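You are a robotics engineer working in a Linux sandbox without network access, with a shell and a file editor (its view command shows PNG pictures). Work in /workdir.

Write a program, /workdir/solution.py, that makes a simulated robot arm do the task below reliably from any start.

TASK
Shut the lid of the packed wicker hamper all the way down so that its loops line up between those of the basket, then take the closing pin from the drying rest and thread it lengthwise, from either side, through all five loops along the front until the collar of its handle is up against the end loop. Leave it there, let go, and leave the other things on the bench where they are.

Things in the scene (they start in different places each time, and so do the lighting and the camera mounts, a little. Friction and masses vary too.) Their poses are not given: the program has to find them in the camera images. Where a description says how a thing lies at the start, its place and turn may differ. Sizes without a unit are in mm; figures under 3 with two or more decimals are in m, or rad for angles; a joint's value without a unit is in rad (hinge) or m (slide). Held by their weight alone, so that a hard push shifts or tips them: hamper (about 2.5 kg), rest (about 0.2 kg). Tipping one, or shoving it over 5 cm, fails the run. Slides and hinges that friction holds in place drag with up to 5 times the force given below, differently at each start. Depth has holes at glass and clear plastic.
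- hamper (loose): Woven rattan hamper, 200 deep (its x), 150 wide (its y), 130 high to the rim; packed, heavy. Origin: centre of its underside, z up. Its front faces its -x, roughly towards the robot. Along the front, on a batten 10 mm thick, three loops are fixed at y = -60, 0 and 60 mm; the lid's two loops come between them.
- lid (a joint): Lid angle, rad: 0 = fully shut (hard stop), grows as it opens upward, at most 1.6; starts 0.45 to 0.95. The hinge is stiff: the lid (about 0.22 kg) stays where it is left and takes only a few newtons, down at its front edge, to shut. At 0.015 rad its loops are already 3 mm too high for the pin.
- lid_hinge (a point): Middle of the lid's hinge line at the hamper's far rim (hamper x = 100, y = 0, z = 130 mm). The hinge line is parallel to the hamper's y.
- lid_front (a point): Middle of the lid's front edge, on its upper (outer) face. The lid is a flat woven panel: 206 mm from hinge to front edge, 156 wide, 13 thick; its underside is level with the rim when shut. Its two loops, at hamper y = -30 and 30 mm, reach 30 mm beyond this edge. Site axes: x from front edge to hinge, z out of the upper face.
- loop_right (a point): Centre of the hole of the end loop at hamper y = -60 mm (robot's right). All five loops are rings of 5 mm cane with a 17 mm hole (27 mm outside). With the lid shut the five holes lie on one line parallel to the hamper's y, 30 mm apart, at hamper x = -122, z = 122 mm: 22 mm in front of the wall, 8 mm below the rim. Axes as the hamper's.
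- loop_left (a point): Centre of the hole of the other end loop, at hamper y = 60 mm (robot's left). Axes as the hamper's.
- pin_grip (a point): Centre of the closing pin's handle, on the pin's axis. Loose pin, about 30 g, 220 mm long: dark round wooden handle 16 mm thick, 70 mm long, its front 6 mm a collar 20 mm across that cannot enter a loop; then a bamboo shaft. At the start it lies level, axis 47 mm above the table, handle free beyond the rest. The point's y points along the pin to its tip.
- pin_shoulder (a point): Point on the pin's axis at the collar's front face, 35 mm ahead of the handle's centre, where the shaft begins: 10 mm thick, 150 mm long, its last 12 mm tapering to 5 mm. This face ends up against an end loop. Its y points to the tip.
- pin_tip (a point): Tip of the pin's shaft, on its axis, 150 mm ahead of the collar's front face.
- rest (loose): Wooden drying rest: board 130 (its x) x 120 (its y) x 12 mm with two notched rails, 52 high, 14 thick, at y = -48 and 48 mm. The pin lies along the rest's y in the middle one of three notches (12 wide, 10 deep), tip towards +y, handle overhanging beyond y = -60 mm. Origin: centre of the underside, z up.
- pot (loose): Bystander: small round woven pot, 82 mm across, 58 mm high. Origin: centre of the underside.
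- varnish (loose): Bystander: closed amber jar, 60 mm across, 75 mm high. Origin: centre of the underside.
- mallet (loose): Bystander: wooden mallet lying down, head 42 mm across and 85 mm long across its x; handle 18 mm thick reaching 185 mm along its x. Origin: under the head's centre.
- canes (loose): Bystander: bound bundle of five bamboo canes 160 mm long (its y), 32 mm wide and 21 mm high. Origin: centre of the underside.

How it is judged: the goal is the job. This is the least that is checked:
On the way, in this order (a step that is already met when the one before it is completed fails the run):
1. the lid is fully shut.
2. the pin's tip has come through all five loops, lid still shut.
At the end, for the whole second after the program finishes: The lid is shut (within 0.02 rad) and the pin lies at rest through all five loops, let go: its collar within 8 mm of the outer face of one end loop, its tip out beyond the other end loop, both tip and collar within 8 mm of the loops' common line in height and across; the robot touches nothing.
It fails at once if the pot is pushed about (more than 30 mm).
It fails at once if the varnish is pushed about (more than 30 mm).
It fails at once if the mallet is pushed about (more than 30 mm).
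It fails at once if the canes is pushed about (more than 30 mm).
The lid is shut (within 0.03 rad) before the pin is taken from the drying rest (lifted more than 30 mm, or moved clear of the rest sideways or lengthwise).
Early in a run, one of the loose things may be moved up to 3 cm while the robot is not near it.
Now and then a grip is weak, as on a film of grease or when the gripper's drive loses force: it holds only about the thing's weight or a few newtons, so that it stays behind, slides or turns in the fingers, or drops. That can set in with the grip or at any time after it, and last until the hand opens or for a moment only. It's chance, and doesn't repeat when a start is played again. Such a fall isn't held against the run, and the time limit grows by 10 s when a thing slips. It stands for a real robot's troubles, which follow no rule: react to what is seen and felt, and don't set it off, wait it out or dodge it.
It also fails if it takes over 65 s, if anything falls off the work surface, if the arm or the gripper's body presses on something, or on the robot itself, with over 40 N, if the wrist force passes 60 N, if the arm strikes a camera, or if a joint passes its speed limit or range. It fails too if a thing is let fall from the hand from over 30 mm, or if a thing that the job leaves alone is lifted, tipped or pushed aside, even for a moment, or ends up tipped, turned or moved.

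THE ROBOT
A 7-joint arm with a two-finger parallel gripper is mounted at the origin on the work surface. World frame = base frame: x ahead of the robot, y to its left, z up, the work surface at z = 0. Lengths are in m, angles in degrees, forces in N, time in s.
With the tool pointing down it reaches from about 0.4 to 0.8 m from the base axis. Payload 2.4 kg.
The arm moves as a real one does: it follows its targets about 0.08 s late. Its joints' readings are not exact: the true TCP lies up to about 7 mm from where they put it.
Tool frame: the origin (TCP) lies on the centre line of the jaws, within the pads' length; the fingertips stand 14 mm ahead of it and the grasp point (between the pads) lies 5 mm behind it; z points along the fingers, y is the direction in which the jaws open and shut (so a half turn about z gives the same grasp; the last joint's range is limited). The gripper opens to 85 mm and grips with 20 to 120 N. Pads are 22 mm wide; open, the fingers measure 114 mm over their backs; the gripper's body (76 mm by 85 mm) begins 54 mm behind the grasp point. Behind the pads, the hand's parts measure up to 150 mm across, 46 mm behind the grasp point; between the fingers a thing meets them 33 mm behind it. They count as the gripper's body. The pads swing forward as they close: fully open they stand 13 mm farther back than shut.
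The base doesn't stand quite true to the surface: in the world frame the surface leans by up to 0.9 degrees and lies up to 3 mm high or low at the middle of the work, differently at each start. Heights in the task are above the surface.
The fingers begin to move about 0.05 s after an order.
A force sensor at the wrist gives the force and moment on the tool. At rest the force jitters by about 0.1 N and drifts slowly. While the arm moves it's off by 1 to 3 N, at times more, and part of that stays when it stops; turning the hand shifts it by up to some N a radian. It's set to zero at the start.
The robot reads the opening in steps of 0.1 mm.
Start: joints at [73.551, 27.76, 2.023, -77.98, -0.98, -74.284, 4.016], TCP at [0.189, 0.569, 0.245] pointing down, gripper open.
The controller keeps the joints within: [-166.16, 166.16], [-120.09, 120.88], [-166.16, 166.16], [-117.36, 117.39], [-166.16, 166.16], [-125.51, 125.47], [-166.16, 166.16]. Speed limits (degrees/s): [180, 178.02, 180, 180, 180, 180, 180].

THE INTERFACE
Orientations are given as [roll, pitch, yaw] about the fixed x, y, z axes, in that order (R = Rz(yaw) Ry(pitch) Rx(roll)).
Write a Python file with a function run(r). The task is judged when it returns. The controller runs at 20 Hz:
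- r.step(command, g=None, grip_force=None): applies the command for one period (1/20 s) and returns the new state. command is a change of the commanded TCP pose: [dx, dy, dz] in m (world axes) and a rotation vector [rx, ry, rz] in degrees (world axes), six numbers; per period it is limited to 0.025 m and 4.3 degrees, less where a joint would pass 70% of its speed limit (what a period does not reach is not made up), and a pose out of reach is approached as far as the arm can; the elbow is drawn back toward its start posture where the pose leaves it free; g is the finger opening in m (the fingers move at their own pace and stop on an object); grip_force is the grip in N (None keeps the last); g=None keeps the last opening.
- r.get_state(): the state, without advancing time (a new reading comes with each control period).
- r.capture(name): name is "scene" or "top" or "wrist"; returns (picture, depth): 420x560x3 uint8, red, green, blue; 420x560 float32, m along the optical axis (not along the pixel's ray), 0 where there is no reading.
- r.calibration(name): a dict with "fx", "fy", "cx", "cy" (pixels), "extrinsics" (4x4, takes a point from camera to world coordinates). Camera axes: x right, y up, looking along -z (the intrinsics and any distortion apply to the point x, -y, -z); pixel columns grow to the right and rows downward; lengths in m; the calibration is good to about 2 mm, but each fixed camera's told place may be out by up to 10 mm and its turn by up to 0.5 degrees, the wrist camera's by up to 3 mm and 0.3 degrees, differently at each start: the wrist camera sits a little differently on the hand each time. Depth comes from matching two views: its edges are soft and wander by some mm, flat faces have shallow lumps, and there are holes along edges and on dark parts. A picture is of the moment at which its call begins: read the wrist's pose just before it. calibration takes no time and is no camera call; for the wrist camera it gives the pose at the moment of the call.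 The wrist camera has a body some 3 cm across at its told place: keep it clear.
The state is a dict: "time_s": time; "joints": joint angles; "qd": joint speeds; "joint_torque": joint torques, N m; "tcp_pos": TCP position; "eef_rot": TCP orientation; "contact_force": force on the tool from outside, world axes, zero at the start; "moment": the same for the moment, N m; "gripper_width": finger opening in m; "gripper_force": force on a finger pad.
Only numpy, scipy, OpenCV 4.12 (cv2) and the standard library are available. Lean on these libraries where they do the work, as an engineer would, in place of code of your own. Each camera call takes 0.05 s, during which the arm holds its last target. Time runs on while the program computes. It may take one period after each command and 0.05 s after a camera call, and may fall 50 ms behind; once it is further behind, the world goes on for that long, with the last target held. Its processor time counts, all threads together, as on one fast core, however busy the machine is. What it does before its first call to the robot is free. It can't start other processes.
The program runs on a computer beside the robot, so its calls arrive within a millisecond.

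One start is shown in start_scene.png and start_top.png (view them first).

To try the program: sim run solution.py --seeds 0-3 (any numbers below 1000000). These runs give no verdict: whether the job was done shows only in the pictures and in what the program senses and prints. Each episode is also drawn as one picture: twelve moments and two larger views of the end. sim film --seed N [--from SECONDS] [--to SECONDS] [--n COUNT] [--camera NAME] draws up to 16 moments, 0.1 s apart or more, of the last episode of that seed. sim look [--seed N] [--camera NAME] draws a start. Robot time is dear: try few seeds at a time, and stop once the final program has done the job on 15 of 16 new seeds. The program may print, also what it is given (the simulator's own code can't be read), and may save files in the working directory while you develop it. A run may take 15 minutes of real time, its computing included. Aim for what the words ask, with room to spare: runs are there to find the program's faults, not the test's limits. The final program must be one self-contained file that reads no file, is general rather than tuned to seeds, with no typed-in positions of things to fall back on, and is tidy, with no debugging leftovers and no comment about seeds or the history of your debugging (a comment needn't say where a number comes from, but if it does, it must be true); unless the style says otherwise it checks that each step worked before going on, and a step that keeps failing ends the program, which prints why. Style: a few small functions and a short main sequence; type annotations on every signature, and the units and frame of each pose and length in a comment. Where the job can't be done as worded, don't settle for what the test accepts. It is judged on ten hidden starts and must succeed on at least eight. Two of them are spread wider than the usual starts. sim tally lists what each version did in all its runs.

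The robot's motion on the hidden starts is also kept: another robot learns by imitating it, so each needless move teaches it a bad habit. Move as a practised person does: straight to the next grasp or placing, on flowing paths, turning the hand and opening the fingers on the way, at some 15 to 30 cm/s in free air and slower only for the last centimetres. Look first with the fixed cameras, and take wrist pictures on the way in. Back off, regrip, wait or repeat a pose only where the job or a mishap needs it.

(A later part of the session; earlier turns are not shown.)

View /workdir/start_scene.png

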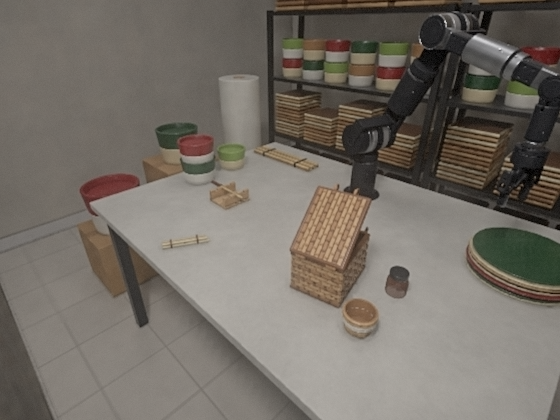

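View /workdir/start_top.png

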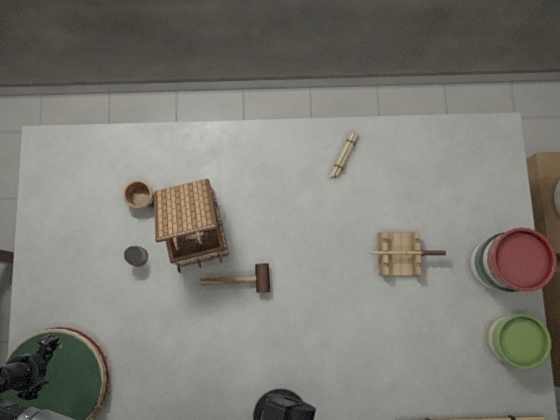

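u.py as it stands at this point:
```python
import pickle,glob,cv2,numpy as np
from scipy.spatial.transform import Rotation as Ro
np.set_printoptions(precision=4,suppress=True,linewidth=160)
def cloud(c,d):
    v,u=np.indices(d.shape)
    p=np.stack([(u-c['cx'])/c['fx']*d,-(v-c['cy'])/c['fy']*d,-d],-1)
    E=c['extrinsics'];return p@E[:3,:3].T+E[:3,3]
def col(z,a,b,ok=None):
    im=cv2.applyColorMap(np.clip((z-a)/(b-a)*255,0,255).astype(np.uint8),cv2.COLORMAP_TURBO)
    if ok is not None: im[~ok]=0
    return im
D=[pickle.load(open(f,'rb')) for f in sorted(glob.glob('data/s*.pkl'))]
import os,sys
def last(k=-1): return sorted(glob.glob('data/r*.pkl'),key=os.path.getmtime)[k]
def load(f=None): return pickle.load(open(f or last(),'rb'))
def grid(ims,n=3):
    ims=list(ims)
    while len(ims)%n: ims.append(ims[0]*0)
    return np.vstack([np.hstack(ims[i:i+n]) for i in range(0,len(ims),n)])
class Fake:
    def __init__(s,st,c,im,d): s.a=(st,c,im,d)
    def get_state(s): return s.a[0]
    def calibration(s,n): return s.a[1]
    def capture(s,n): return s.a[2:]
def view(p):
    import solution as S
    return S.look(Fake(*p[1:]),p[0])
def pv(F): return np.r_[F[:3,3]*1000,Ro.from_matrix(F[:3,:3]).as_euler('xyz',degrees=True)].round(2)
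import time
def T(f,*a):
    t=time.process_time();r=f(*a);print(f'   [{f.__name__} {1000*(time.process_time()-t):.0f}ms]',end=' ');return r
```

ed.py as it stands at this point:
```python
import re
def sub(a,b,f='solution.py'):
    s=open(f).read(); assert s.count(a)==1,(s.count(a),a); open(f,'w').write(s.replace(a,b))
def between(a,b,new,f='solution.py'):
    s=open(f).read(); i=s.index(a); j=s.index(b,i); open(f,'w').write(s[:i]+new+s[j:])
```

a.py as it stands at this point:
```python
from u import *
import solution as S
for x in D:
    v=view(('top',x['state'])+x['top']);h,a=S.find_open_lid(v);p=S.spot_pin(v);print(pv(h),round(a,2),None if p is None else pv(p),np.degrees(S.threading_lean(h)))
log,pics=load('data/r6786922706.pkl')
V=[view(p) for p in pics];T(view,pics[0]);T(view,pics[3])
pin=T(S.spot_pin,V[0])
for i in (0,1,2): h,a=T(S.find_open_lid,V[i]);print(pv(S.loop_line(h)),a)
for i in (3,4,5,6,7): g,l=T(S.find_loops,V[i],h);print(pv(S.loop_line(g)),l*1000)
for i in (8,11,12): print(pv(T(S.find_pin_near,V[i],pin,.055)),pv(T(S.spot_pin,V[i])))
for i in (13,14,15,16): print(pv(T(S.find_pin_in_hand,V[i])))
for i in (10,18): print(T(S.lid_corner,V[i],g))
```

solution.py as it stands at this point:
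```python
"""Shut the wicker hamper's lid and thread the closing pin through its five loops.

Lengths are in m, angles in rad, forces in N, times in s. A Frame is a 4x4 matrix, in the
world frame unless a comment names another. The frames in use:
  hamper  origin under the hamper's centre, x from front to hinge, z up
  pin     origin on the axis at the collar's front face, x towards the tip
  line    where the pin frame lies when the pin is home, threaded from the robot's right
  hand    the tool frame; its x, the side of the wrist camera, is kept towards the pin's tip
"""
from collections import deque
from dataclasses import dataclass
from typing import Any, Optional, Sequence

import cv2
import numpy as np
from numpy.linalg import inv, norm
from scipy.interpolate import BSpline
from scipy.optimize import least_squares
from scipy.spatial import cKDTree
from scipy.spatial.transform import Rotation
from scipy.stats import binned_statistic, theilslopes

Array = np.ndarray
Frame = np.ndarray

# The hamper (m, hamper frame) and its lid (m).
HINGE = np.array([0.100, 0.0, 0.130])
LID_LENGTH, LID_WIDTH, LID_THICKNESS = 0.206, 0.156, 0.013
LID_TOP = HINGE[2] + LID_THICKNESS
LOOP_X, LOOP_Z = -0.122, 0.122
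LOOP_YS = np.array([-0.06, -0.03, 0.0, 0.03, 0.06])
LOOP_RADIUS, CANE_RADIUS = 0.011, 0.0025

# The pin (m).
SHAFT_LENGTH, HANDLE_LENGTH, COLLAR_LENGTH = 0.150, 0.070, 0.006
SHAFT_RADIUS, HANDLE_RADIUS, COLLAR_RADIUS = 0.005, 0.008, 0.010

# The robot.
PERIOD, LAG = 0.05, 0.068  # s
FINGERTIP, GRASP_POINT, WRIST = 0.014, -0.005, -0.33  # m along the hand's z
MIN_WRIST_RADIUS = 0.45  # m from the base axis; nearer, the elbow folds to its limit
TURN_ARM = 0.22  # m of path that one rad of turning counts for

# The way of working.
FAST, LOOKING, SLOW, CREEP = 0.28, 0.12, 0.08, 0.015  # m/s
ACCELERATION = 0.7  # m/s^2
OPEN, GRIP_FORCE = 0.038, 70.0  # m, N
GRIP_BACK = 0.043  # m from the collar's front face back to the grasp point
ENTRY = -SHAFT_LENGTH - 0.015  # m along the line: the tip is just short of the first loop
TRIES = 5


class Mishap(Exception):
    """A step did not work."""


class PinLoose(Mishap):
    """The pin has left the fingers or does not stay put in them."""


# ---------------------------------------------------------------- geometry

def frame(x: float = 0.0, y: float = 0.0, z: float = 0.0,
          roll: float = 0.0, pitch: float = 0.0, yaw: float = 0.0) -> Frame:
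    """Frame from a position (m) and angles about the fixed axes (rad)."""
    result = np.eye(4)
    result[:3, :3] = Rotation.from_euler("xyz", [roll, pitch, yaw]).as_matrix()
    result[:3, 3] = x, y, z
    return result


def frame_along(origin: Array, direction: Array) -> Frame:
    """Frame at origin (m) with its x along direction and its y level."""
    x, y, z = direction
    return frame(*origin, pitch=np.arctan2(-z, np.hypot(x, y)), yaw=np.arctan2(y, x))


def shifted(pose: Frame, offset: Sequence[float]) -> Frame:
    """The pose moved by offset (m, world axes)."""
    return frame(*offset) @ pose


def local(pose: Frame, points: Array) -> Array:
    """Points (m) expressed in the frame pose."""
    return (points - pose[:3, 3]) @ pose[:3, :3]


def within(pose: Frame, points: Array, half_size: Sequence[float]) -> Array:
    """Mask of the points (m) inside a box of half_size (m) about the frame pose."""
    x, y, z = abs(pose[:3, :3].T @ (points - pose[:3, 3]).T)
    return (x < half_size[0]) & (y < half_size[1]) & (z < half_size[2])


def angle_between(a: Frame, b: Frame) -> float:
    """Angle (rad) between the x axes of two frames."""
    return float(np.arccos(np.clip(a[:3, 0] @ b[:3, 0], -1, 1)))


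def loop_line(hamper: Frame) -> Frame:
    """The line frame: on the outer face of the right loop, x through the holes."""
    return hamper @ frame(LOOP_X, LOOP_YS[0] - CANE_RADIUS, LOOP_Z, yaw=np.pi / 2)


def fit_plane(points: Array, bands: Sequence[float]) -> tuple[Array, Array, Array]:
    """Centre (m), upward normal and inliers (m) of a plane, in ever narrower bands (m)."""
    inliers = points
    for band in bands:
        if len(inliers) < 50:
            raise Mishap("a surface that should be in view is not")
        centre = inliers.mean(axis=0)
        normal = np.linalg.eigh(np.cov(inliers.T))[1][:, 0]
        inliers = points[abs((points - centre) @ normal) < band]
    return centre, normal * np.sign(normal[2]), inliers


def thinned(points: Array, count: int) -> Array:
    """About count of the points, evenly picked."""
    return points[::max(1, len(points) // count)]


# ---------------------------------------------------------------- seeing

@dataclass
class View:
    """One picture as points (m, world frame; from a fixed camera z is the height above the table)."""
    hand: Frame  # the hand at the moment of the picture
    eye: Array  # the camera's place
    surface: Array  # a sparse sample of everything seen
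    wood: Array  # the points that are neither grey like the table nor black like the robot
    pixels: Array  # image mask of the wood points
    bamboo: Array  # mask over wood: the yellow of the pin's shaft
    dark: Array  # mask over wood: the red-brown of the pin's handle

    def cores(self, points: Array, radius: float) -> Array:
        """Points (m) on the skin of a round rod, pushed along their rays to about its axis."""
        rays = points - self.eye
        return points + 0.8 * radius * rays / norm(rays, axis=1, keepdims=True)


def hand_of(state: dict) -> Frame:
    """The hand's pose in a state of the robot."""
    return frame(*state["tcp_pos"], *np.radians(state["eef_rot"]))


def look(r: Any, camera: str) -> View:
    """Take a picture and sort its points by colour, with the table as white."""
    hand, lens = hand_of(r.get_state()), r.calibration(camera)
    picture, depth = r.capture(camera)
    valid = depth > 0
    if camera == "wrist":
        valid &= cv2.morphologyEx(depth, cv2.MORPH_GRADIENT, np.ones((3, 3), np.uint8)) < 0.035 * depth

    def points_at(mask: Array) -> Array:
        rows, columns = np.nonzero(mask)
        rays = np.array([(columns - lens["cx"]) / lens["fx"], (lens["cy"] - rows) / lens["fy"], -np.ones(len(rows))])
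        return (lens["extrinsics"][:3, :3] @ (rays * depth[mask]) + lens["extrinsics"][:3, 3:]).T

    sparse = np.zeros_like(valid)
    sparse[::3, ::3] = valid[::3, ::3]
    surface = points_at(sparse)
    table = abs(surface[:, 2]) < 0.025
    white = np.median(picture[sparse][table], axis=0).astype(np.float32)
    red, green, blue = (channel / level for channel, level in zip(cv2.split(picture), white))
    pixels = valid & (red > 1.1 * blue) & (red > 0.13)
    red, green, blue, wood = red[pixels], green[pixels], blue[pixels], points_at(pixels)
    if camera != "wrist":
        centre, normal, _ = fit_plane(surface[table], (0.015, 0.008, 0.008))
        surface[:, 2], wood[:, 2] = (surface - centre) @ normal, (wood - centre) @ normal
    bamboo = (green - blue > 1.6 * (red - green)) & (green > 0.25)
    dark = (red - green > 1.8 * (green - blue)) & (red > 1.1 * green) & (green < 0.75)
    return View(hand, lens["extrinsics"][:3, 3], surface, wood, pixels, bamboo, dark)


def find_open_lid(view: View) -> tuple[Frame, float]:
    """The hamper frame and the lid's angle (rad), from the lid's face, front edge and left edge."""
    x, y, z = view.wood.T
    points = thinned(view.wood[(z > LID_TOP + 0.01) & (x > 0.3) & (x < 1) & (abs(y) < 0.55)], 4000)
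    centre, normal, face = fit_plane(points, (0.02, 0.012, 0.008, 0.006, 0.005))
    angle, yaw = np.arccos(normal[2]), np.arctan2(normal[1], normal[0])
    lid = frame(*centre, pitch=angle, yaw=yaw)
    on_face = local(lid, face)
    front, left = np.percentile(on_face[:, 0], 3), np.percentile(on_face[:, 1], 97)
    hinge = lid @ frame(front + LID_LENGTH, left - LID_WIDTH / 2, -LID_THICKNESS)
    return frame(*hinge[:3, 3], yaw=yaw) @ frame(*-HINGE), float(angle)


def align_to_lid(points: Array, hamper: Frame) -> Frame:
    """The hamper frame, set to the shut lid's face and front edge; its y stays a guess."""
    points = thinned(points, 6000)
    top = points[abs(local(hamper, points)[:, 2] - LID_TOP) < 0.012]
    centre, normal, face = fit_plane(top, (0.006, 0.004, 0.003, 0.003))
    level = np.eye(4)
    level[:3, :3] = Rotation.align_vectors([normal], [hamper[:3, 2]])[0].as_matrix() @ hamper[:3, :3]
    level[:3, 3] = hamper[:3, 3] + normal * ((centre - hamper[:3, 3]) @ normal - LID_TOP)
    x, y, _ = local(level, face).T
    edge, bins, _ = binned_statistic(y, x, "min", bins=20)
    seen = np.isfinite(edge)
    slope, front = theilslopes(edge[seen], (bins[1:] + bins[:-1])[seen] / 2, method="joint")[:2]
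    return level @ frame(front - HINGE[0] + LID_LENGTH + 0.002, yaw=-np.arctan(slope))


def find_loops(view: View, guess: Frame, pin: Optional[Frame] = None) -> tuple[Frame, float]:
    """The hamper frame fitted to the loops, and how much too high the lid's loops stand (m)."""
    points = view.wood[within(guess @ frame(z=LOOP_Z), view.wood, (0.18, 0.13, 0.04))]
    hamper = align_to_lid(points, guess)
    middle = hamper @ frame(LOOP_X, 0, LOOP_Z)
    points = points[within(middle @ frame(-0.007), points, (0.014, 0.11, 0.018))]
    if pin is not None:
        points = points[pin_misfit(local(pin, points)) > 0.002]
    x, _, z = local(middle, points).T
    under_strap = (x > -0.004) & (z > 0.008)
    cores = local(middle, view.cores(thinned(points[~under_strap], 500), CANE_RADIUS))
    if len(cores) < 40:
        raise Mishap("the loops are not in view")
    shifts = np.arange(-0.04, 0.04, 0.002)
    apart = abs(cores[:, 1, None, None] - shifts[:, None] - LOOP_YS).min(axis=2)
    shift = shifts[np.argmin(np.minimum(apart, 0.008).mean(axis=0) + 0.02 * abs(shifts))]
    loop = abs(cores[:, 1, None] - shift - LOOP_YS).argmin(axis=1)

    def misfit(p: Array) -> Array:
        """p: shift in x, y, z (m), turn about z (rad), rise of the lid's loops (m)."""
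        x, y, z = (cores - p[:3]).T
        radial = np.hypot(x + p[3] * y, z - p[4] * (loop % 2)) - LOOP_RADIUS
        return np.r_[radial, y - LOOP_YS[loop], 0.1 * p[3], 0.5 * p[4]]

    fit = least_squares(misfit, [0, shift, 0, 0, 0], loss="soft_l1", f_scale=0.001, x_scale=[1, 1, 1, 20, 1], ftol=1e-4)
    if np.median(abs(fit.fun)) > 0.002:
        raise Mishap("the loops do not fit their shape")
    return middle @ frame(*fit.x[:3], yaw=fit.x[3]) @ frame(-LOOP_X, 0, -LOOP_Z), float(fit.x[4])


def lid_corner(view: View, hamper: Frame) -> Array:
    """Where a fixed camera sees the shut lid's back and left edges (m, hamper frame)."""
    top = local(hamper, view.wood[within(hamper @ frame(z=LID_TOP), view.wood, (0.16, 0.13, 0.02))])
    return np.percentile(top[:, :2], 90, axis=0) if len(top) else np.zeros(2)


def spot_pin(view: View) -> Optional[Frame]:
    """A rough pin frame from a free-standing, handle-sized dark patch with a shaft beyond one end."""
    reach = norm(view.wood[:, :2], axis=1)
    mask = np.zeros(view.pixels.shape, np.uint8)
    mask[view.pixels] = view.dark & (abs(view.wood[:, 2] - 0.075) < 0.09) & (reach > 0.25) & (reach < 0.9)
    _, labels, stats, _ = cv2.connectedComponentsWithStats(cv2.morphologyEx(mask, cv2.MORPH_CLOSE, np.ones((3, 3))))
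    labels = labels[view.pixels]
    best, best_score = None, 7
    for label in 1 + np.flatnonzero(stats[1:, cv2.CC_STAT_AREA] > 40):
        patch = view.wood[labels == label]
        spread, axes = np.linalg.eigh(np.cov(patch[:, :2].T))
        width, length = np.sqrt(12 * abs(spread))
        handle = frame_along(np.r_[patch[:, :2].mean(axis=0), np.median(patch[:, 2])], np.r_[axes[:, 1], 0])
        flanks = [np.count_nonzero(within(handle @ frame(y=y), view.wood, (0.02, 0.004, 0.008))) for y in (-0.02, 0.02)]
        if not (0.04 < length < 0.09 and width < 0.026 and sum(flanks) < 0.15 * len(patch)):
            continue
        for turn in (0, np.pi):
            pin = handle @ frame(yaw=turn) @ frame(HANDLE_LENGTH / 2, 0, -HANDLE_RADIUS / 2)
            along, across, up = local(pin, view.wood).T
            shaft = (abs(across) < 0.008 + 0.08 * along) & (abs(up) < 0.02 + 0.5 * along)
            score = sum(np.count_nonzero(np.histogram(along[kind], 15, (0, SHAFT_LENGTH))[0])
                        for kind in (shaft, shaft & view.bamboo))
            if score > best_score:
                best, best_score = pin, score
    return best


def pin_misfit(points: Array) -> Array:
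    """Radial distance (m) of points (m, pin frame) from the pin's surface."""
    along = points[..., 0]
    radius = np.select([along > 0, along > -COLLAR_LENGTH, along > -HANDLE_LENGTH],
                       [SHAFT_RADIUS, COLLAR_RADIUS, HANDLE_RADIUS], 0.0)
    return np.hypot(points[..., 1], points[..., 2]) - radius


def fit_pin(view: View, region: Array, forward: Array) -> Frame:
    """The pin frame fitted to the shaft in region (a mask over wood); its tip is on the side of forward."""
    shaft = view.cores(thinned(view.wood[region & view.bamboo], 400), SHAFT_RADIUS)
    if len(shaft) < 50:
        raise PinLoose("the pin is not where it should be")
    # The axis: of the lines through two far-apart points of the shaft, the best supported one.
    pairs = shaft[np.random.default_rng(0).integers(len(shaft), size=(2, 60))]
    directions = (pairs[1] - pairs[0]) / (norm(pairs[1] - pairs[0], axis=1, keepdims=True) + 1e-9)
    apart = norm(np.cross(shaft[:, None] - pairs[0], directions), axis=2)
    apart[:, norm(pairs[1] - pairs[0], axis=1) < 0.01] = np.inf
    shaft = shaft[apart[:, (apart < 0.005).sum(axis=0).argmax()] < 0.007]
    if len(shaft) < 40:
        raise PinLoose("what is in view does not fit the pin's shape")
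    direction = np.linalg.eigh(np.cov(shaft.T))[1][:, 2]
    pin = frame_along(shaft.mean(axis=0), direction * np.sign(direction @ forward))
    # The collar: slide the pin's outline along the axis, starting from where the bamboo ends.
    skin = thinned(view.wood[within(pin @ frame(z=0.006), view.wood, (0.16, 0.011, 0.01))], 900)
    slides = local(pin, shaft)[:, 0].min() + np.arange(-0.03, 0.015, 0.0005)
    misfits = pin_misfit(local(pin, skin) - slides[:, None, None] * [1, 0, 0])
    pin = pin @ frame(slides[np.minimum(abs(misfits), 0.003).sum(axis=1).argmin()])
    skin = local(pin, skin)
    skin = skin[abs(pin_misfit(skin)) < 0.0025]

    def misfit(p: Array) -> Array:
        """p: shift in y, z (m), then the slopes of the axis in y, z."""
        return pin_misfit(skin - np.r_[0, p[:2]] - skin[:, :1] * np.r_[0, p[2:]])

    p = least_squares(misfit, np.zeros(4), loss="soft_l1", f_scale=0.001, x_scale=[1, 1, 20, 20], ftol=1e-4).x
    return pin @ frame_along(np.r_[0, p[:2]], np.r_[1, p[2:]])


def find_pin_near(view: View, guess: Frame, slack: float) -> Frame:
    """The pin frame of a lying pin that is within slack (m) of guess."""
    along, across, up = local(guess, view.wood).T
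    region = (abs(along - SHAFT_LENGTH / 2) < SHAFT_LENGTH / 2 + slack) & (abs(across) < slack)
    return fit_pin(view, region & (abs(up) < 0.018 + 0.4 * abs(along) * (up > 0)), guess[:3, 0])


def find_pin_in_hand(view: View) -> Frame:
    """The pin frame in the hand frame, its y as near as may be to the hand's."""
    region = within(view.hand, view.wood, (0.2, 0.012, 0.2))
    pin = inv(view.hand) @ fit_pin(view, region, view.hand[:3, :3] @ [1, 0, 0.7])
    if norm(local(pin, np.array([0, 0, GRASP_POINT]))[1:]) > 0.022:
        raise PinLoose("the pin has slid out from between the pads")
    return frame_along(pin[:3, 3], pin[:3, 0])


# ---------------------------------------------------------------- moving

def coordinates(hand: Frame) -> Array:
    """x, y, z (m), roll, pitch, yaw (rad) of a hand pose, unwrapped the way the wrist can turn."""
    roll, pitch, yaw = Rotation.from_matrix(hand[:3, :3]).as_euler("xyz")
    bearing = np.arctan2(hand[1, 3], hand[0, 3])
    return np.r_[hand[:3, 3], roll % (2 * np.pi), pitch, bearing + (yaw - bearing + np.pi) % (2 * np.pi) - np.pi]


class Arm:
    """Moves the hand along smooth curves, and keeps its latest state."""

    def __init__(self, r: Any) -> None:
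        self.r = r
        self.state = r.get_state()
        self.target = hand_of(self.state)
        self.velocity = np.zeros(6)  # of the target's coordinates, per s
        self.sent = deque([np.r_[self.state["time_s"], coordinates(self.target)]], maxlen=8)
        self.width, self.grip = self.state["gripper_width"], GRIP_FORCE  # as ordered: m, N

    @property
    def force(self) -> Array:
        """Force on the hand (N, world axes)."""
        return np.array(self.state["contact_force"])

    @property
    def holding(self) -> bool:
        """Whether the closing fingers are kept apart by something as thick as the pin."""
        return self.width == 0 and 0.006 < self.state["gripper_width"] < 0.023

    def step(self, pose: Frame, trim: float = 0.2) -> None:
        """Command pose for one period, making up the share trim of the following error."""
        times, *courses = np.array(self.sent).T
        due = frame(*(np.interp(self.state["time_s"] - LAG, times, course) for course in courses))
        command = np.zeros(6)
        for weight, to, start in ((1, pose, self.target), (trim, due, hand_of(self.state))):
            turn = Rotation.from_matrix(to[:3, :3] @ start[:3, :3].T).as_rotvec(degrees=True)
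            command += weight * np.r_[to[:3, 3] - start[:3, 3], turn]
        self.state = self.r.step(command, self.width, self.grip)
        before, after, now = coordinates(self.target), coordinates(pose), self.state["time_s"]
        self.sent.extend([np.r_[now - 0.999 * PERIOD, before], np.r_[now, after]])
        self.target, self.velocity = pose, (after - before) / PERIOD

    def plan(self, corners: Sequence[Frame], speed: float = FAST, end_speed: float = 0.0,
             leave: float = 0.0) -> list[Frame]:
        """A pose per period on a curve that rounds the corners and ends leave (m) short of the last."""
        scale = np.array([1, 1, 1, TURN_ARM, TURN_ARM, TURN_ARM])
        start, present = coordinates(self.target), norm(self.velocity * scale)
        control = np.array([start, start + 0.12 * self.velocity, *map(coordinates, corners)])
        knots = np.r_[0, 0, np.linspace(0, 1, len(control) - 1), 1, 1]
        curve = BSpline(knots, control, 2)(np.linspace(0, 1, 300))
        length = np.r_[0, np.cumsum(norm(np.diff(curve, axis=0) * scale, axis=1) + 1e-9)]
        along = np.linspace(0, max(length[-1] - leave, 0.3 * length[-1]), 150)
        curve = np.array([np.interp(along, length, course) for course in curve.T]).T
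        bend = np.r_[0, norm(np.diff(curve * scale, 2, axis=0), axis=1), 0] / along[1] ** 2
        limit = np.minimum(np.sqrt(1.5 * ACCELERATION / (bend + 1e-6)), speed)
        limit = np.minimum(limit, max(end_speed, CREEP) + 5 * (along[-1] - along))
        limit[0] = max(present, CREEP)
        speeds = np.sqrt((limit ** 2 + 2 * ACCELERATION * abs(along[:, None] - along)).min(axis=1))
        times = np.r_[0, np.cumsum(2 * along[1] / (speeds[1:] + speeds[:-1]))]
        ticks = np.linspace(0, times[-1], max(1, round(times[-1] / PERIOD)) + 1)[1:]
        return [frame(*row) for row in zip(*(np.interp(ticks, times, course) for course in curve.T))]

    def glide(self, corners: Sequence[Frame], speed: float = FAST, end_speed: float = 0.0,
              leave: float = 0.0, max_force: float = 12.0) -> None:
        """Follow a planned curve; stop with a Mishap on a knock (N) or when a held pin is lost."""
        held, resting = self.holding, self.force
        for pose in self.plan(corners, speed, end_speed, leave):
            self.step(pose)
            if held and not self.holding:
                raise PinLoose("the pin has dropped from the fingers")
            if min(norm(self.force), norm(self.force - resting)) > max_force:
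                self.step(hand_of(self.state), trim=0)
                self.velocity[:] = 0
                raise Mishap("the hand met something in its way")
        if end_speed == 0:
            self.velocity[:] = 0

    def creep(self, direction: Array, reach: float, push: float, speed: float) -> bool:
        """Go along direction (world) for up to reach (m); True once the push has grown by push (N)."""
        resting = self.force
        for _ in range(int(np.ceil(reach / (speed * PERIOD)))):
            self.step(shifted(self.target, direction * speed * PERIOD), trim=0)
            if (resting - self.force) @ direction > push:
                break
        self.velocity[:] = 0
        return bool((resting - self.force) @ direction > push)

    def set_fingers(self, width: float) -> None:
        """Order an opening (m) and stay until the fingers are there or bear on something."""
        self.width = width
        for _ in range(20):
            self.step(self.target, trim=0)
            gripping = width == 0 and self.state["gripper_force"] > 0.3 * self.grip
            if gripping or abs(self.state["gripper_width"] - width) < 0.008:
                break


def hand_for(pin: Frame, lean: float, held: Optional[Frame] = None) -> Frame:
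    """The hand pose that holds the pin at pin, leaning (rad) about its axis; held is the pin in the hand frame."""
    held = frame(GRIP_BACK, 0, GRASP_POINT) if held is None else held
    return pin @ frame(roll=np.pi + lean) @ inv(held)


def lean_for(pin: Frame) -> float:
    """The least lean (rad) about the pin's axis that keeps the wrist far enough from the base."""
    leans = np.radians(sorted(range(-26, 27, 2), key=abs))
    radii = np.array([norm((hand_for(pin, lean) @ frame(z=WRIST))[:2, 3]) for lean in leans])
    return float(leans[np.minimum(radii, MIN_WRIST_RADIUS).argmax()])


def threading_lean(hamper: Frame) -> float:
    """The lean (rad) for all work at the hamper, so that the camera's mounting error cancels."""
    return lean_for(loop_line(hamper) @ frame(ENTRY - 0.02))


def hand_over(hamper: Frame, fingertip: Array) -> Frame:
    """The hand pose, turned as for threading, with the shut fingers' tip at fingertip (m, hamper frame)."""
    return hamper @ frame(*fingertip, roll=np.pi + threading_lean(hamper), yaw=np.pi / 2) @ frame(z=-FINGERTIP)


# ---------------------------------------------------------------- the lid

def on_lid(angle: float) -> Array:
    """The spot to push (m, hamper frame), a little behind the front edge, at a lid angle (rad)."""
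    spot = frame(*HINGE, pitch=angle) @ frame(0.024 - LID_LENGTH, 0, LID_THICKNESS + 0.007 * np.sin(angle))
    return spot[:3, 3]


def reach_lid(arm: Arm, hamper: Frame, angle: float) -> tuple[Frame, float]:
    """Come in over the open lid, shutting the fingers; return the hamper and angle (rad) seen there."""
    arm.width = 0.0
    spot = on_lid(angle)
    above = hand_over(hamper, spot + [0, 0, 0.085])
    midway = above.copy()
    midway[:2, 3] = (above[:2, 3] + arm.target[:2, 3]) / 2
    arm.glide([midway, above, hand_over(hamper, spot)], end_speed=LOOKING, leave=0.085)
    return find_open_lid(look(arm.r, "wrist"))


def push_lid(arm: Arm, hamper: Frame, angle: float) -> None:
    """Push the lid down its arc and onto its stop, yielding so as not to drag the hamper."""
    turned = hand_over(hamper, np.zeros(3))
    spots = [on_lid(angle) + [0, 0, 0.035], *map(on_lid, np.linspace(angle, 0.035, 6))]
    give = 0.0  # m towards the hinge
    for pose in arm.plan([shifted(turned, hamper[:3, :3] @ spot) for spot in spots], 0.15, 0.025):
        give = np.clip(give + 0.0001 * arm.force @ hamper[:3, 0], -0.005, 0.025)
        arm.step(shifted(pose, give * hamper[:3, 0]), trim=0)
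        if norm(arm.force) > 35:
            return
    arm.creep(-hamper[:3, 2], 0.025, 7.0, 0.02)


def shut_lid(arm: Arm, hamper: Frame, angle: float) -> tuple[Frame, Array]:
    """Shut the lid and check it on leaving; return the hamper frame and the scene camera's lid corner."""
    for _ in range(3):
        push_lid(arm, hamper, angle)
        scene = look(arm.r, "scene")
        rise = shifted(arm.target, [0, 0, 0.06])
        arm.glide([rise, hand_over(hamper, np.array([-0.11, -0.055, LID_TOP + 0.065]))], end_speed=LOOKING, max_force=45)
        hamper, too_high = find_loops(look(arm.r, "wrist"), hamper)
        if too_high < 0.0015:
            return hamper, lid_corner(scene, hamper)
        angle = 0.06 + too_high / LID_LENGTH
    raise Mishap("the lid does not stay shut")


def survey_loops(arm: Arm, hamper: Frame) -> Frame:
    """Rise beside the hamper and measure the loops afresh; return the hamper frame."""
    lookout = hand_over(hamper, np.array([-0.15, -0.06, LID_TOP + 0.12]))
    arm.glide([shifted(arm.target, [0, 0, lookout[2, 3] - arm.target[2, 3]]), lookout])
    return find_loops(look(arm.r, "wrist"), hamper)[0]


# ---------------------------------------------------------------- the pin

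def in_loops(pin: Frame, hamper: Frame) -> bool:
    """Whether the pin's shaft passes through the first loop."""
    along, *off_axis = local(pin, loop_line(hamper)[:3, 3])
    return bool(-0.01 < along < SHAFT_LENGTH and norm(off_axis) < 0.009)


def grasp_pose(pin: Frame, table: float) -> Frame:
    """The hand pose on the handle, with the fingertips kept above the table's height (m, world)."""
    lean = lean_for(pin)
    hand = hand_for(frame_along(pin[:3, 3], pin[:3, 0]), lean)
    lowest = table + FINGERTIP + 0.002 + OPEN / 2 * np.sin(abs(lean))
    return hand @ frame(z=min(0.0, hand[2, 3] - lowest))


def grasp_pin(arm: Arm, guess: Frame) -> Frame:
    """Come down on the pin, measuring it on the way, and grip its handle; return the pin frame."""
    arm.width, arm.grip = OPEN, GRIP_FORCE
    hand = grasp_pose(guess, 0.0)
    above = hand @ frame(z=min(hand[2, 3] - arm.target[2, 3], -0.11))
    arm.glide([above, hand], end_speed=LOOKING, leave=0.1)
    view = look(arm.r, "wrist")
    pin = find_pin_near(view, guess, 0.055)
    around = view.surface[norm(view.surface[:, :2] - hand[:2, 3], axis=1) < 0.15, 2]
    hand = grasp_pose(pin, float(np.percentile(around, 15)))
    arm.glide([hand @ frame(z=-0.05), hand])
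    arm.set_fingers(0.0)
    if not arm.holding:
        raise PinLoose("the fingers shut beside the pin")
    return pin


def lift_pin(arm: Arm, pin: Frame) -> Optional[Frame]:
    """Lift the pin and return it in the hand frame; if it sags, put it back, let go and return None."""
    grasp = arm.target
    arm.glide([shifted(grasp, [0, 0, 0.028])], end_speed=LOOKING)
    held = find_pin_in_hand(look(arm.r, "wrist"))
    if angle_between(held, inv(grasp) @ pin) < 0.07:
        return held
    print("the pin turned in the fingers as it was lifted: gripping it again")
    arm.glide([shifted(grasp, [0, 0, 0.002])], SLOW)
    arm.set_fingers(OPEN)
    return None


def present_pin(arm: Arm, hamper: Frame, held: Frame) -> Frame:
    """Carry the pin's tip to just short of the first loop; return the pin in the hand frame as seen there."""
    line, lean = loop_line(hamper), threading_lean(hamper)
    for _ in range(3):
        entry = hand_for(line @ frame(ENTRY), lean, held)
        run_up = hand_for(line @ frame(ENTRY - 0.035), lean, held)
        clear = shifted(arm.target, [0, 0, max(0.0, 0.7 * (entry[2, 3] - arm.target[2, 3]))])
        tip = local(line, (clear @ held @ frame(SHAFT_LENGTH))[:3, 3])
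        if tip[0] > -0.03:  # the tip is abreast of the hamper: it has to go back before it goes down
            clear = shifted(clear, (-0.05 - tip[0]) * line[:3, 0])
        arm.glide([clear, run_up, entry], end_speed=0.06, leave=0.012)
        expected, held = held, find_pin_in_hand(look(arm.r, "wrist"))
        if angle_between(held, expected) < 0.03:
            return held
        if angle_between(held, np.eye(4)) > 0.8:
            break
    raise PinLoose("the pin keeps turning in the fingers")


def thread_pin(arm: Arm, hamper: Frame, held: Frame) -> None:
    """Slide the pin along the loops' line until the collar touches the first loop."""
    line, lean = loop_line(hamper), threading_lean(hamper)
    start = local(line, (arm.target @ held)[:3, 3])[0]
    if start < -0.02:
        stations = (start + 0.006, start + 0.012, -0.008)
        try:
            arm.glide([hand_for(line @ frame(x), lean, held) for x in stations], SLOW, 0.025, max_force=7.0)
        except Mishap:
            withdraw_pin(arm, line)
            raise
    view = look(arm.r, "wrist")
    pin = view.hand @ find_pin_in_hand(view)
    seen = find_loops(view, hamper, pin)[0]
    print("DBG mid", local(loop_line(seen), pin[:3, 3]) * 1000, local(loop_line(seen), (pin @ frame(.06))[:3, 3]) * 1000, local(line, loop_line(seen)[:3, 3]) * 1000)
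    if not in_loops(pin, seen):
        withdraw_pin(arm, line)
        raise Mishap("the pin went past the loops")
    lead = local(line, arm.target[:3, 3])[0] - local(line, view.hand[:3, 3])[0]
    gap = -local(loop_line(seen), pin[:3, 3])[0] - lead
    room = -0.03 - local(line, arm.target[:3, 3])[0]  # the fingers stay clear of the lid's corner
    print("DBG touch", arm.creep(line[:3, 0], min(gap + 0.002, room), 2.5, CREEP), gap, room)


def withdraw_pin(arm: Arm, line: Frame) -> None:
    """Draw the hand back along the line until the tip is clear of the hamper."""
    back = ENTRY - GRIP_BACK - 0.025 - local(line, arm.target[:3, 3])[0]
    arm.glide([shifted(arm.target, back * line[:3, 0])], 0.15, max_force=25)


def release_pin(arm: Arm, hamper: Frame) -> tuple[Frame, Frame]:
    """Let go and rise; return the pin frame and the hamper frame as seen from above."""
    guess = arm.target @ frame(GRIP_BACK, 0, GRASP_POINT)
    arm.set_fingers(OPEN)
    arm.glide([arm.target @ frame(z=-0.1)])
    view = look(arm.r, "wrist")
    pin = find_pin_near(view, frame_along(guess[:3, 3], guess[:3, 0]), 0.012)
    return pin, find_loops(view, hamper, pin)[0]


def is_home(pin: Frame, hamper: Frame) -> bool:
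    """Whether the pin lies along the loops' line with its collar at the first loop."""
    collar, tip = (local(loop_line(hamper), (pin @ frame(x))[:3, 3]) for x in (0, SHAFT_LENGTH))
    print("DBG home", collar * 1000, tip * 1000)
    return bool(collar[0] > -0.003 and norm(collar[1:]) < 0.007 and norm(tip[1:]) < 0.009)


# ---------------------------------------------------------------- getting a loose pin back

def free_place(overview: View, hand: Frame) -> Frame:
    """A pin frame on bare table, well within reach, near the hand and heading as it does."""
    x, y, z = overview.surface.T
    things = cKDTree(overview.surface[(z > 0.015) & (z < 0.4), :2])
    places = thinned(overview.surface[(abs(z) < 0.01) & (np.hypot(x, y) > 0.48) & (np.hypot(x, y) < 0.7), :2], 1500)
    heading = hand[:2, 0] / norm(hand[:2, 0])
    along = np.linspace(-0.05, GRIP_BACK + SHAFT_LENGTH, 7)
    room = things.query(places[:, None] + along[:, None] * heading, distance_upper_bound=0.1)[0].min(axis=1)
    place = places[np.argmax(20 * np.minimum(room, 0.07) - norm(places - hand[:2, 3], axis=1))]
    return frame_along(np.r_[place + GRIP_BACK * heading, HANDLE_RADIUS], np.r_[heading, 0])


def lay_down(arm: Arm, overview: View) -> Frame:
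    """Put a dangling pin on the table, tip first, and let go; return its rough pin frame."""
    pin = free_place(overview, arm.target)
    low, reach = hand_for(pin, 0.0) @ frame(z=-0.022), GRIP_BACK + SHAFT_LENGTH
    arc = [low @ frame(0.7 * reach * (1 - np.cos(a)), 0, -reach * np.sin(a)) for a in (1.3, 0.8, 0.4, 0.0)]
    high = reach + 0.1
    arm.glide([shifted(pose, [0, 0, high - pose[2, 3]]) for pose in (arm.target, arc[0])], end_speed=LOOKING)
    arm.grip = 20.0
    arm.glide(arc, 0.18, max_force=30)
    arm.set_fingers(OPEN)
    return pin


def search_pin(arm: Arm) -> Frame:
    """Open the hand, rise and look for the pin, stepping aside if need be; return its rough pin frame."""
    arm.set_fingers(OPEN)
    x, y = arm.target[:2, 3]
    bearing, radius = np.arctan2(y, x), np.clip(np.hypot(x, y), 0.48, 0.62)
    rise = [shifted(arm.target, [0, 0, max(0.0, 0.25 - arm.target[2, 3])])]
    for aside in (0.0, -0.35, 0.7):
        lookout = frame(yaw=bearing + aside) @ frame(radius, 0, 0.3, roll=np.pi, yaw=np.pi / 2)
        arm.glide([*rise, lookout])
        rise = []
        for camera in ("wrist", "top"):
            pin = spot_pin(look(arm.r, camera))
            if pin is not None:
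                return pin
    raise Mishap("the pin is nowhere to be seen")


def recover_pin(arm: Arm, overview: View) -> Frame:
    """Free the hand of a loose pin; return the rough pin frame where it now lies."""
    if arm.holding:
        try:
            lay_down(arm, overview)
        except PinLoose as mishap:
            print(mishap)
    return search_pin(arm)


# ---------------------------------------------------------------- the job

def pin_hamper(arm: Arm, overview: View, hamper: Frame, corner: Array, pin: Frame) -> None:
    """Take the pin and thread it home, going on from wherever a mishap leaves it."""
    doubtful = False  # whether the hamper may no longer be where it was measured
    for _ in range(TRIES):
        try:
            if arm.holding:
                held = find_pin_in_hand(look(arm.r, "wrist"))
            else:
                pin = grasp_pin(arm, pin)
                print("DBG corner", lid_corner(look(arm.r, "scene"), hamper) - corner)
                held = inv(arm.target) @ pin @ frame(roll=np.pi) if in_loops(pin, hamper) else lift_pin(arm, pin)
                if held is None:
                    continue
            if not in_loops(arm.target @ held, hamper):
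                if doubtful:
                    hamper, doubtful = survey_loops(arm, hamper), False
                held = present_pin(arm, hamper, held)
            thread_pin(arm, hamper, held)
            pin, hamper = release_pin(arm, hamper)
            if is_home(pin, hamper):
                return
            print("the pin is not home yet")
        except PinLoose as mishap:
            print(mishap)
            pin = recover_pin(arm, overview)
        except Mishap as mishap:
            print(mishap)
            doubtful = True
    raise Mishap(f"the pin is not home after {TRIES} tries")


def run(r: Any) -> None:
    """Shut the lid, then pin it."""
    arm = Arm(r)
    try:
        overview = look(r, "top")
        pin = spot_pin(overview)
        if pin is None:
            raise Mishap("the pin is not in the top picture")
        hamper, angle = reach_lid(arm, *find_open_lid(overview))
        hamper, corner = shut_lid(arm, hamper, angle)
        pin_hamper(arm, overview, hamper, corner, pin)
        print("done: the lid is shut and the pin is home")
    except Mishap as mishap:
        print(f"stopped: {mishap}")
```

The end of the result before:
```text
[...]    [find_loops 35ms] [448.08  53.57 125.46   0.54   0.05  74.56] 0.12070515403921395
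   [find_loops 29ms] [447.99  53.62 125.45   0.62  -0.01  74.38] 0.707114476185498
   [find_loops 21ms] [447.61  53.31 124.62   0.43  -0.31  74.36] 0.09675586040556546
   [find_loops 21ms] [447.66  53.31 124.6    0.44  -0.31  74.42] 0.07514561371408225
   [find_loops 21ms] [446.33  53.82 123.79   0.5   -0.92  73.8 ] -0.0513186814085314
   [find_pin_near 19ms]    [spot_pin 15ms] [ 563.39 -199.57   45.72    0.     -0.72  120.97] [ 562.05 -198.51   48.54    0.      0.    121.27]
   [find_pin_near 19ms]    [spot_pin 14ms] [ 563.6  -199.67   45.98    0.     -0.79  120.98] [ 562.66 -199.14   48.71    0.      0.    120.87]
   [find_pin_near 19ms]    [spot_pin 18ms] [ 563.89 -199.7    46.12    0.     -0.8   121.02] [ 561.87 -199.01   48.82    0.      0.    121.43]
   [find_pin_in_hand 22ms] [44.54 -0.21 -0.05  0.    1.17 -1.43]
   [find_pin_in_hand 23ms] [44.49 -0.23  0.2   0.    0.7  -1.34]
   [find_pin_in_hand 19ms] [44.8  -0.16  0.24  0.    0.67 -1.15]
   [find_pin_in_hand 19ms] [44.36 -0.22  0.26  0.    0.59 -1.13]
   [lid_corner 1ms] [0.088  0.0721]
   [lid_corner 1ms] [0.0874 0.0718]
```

```bash
cd /workdir; cat > a.py <<'E'
from u import *
import solution as S
log,pics=load('data/r6786922706.pkl')
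o=[]
for p in [pics[i] for i in (1,5,7,8,11,15)]+[('wrist',x['state'])+x['wrist'] for x in D[1:4]]:
    n,st,c,im,d=p;P=cloud(c,d)
    c0,nn,_=S.fit_plane(P[(d>0)&(abs(P[...,2])<.02)][::7],(.006,.004,.003))
    h=(P-c0)@nn; ok=(abs(h)<.005)&(d>0)
    hs=cv2.blur(h*ok,(9,9))/(cv2.blur(ok*1.,(9,9))+1e-6)
    print(np.degrees(nn[:2]),1000*(c0@nn-nn[:2]@[.5,0]),np.median(d[ok]))
    o.append(col(hs,-.002,.002,ok))
cv2.imwrite('a.png',grid(o))
E
python3 a.py
```

View /workdir/a.png

```text
[ 0.6406 -0.609 ] 0.1633315497017859 0.5031708
[ 0.5865 -0.5411] 0.4338606913543179 0.31244656
[ 0.5734 -0.5798] 0.25710487189677805 0.35987967
[ 0.2766 -0.6394] 1.243601299865246 0.33110136
[ 0.2661 -0.6313] 1.463830249238397 0.24496004
[ 0.4613 -0.6569] 0.744326191492859 0.2469956
[ 0.1397 -0.2645] -2.3642053038041237 0.38434738
[1.0063 0.5259] 0.9392923531284948 0.38126346
[-0.2851  0.0806] -3.4969125526047944 0.38733876
```

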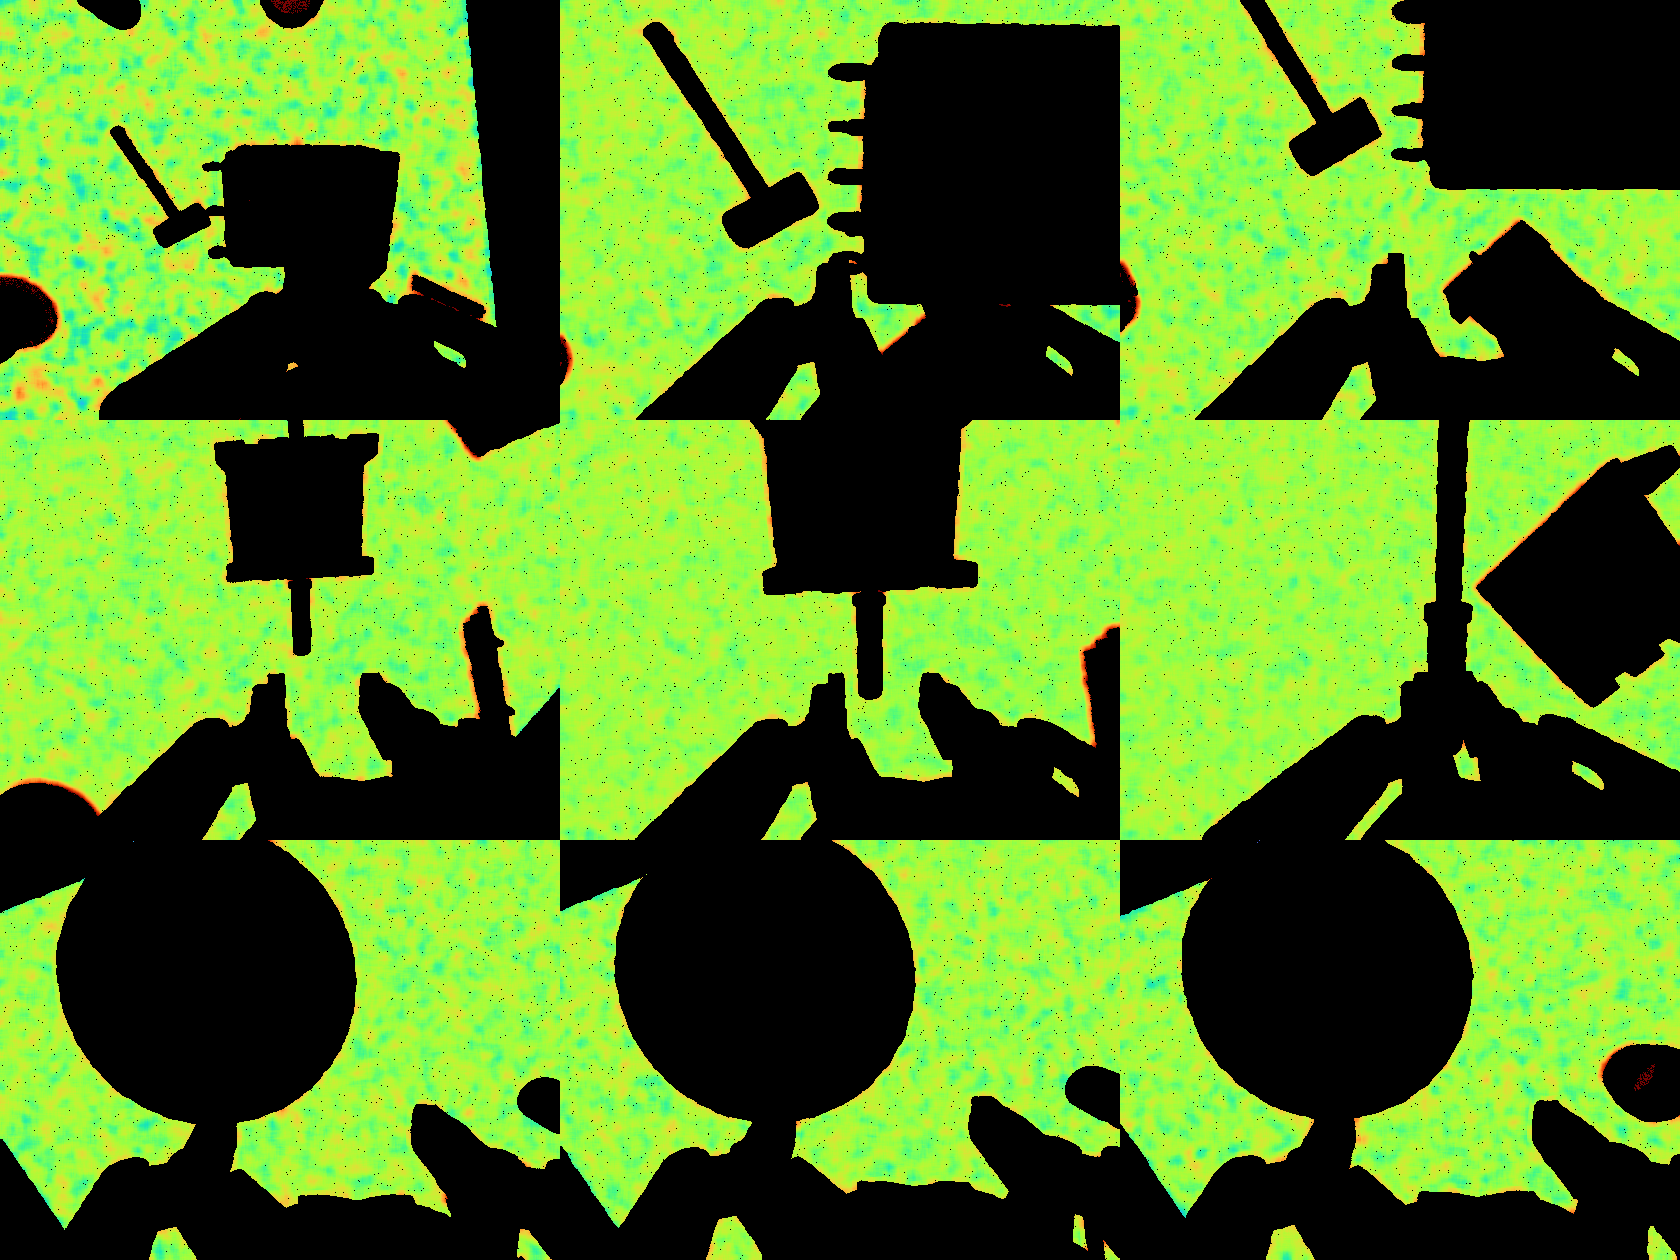

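```bash
cd /workdir; python3 - <<'E'
from ed import *
sub("    surface: Array  # a sparse","    table: Frame  # a frame on the table top\n    surface: Array  # a sparse")
between('    table = abs(surface[:, 2]) < 0.025','    red, green, blue = (channel','''    low = abs(surface[:, 2]) < 0.025
    bands = (0.008, 0.004, 0.002) if camera == "wrist" else (0.015, 0.008, 0.008)
    centre, normal, _ = fit_plane(thinned(surface[low], 4000), bands)
    table = frame(*centre, roll=-np.arcsin(normal[1]), pitch=np.arctan2(normal[0], normal[2]))
    white = np.median(picture[sparse][low], axis=0).astype(np.float32)
''')
sub("        centre, normal, _ = fit_plane(surface[table], (0.015, 0.008, 0.008))\n","")
sub('[:3, 3], surface, wood','[:3, 3], table, surface, wood')
between('def align_to_lid','def find_loops','''def on_table(view: View, pose: Frame) -> Frame:
    """The frame set upright on the table as the wrist camera sees it, below or above pose."""
    relative = inv(view.table) @ pose
    return view.table @ frame(*relative[:2, 3], yaw=np.arctan2(relative[1, 0], relative[0, 0]))


def lid_gap(view: View, hamper: Frame) -> float:
    """How far (m) the front of the lid stands above where it lies when shut."""
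    hamper = on_table(view, hamper)
    front = view.wood[within(hamper @ frame(-0.06, 0, LID_TOP + 0.09), view.wood, (0.02, 0.04, 0.1))]
    if len(front) < 100:
        raise Mishap("the lid is not in view")
    return float(np.median(local(hamper, front)[:, 2]) - LID_TOP)


def align_to_lid(points: Array, hamper: Frame) -> Frame:
    """The hamper frame, moved and turned onto the shut lid's front edge; its y stays a guess."""
    x, y, z = local(hamper, thinned(points, 8000)).T
    face = abs(z - LID_TOP) < 0.003
    if np.count_nonzero(face) < 200:
        raise Mishap("the shut lid is not in view")
    edge, bins, _ = binned_statistic(y[face], x[face], "min", bins=20)
    seen = np.isfinite(edge)
    slope, front = theilslopes(edge[seen], (bins[1:] + bins[:-1])[seen] / 2, method="joint")[:2]
    return hamper @ frame(front - HINGE[0] + LID_LENGTH, yaw=-np.arctan(slope))


''')
sub('''-> tuple[Frame, float]:
    """The hamper frame fitted to the loops, and how much too high the lid's loops stand (m)."""
''','''-> Frame:
    """The frame of the shut hamper, fitted to its loops; pin is a pin that lies among them."""
    guess = on_table(view, guess)
''')
sub(", rise of the lid's loops (m).",".")
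sub("z - p[4] * (loop % 2))","z)")
sub("0.1 * p[3], 0.5 * p[4]]","0.3 * p[3]]")
sub("[0, shift, 0, 0, 0], loss=\"soft_l1\", f_scale=0.001, x_scale=[1, 1, 1, 20, 1]","[0, shift, 0, 0], loss=\"soft_l1\", f_scale=0.001, x_scale=[1, 1, 1, 20]")
sub(", float(fit.x[4])","")
sub('''        hamper, too_high = find_loops(look(arm.r, "wrist"), hamper)
        if too_high < 0.0015:
            return hamper, lid_corner(scene, hamper)
        angle = 0.06 + too_high / LID_LENGTH
''','''        view = look(arm.r, "wrist")
        gap = lid_gap(view, hamper)
        print("DBG gap", gap)
        if gap < 0.0025:
            hamper = find_loops(view, hamper)
            return hamper, lid_corner(scene, hamper)
        angle = 0.05 + gap / 0.16
''')
between("    around = view.surface","    arm.glide([hand @","    hand = grasp_pose(pin, on_table(view, hand)[2, 3])\n")
s=open('solution.py').read().replace('hamper)[0]\n','hamper)\n').replace('hamper, pin)[0]\n','hamper, pin)\n');open('solution.py','w').write(s)
sub("frame(front + LID_LENGTH, left","frame(front + LID_LENGTH - 0.003, left")
E
sed -i 's/g,l=T(S.find_loops,V\[i\],h);print(pv(S.loop_line(g)),l\*1000)/XX/' a.py
cat > a.py <<'E'
from u import *
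import solution as S
log,pics=load('data/r6786922706.pkl')
V=[view(p) for p in pics];T(view,pics[0]);T(view,pics[3])
for i in (0,1,2): h,a=T(S.find_open_lid,V[i]);print(pv(S.loop_line(h)),a)
for i in (3,4,5,6,7): g=T(S.find_loops,V[i],h);print(pv(S.loop_line(g)),S.lid_gap(V[i],h)*1000,S.local(V[i].table,g[:3,3])[2]*1000)
E
OMP_NUM_THREADS=1 python3 a.py; echo "np.set_printoptions(precision=2,suppress=True)" >> rec.py; cat solution.py rec.py > dev.py; sim run dev.py --seeds 0
```

```text
   [view 11ms]    [view 31ms]    [find_open_lid 4ms] [458.09  57.56 123.56   0.     0.    74.66] 0.850796438245632
   [find_open_lid 5ms] [451.32  53.04 127.99   0.     0.    73.79] 0.8551371553113999
   [find_open_lid 5ms] [451.98  51.13 128.49   0.     0.    73.96] 0.856170054780613
   [find_loops 21ms] [448.05  53.73 125.06   0.75  -0.38  74.42] 2.590265608003628 1.368354092175464
   [find_loops 16ms] [439.46  24.82 125.26   0.75  -0.37  74.12] 2.679095502829437 1.792977397216022
   [find_loops 12ms] [447.7   53.35 124.74   0.73  -0.37  74.4 ] 2.514835461558257 1.3220333018707926
   [find_loops 12ms] [447.79  53.24 124.7    0.73  -0.37  74.44] 2.536625464175102 1.3520323903018074
   [find_loops 14ms] [447.19  53.56 124.63   0.7   -0.41  74.42] 2.4821359048457503 1.2927150969750807
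seed 0: ran (18.65 s)
  peaks (forces smoothed over 0.04 s; joint_speed as a share of its limit): {'wrist_N': 22.53, 'joint_speed': 0.31}
  printed:
    DBG gap 0.002484719832999277
    DBG corner [-0. -0.]
    the pin turned in the fingers as it was lifted: gripping it again
    DBG corner [-0. -0.]
    DBG mid [-9.2  -1.6   0.88] [50.8  -1.72  0.82] [-0.8   1.77 -0.97]
    DBG touch False 0.007310737897029679 0.020838708499367635
    DBG home [ 1.37 -0.92 -2.76] [151.34  -3.82  -2.33]
    done: the lid is shut and the pin is home
    saved data/r7614671278.pkl
seed 0 drawn, picture: /workdir/pics/film_15_0.png
1 run
```

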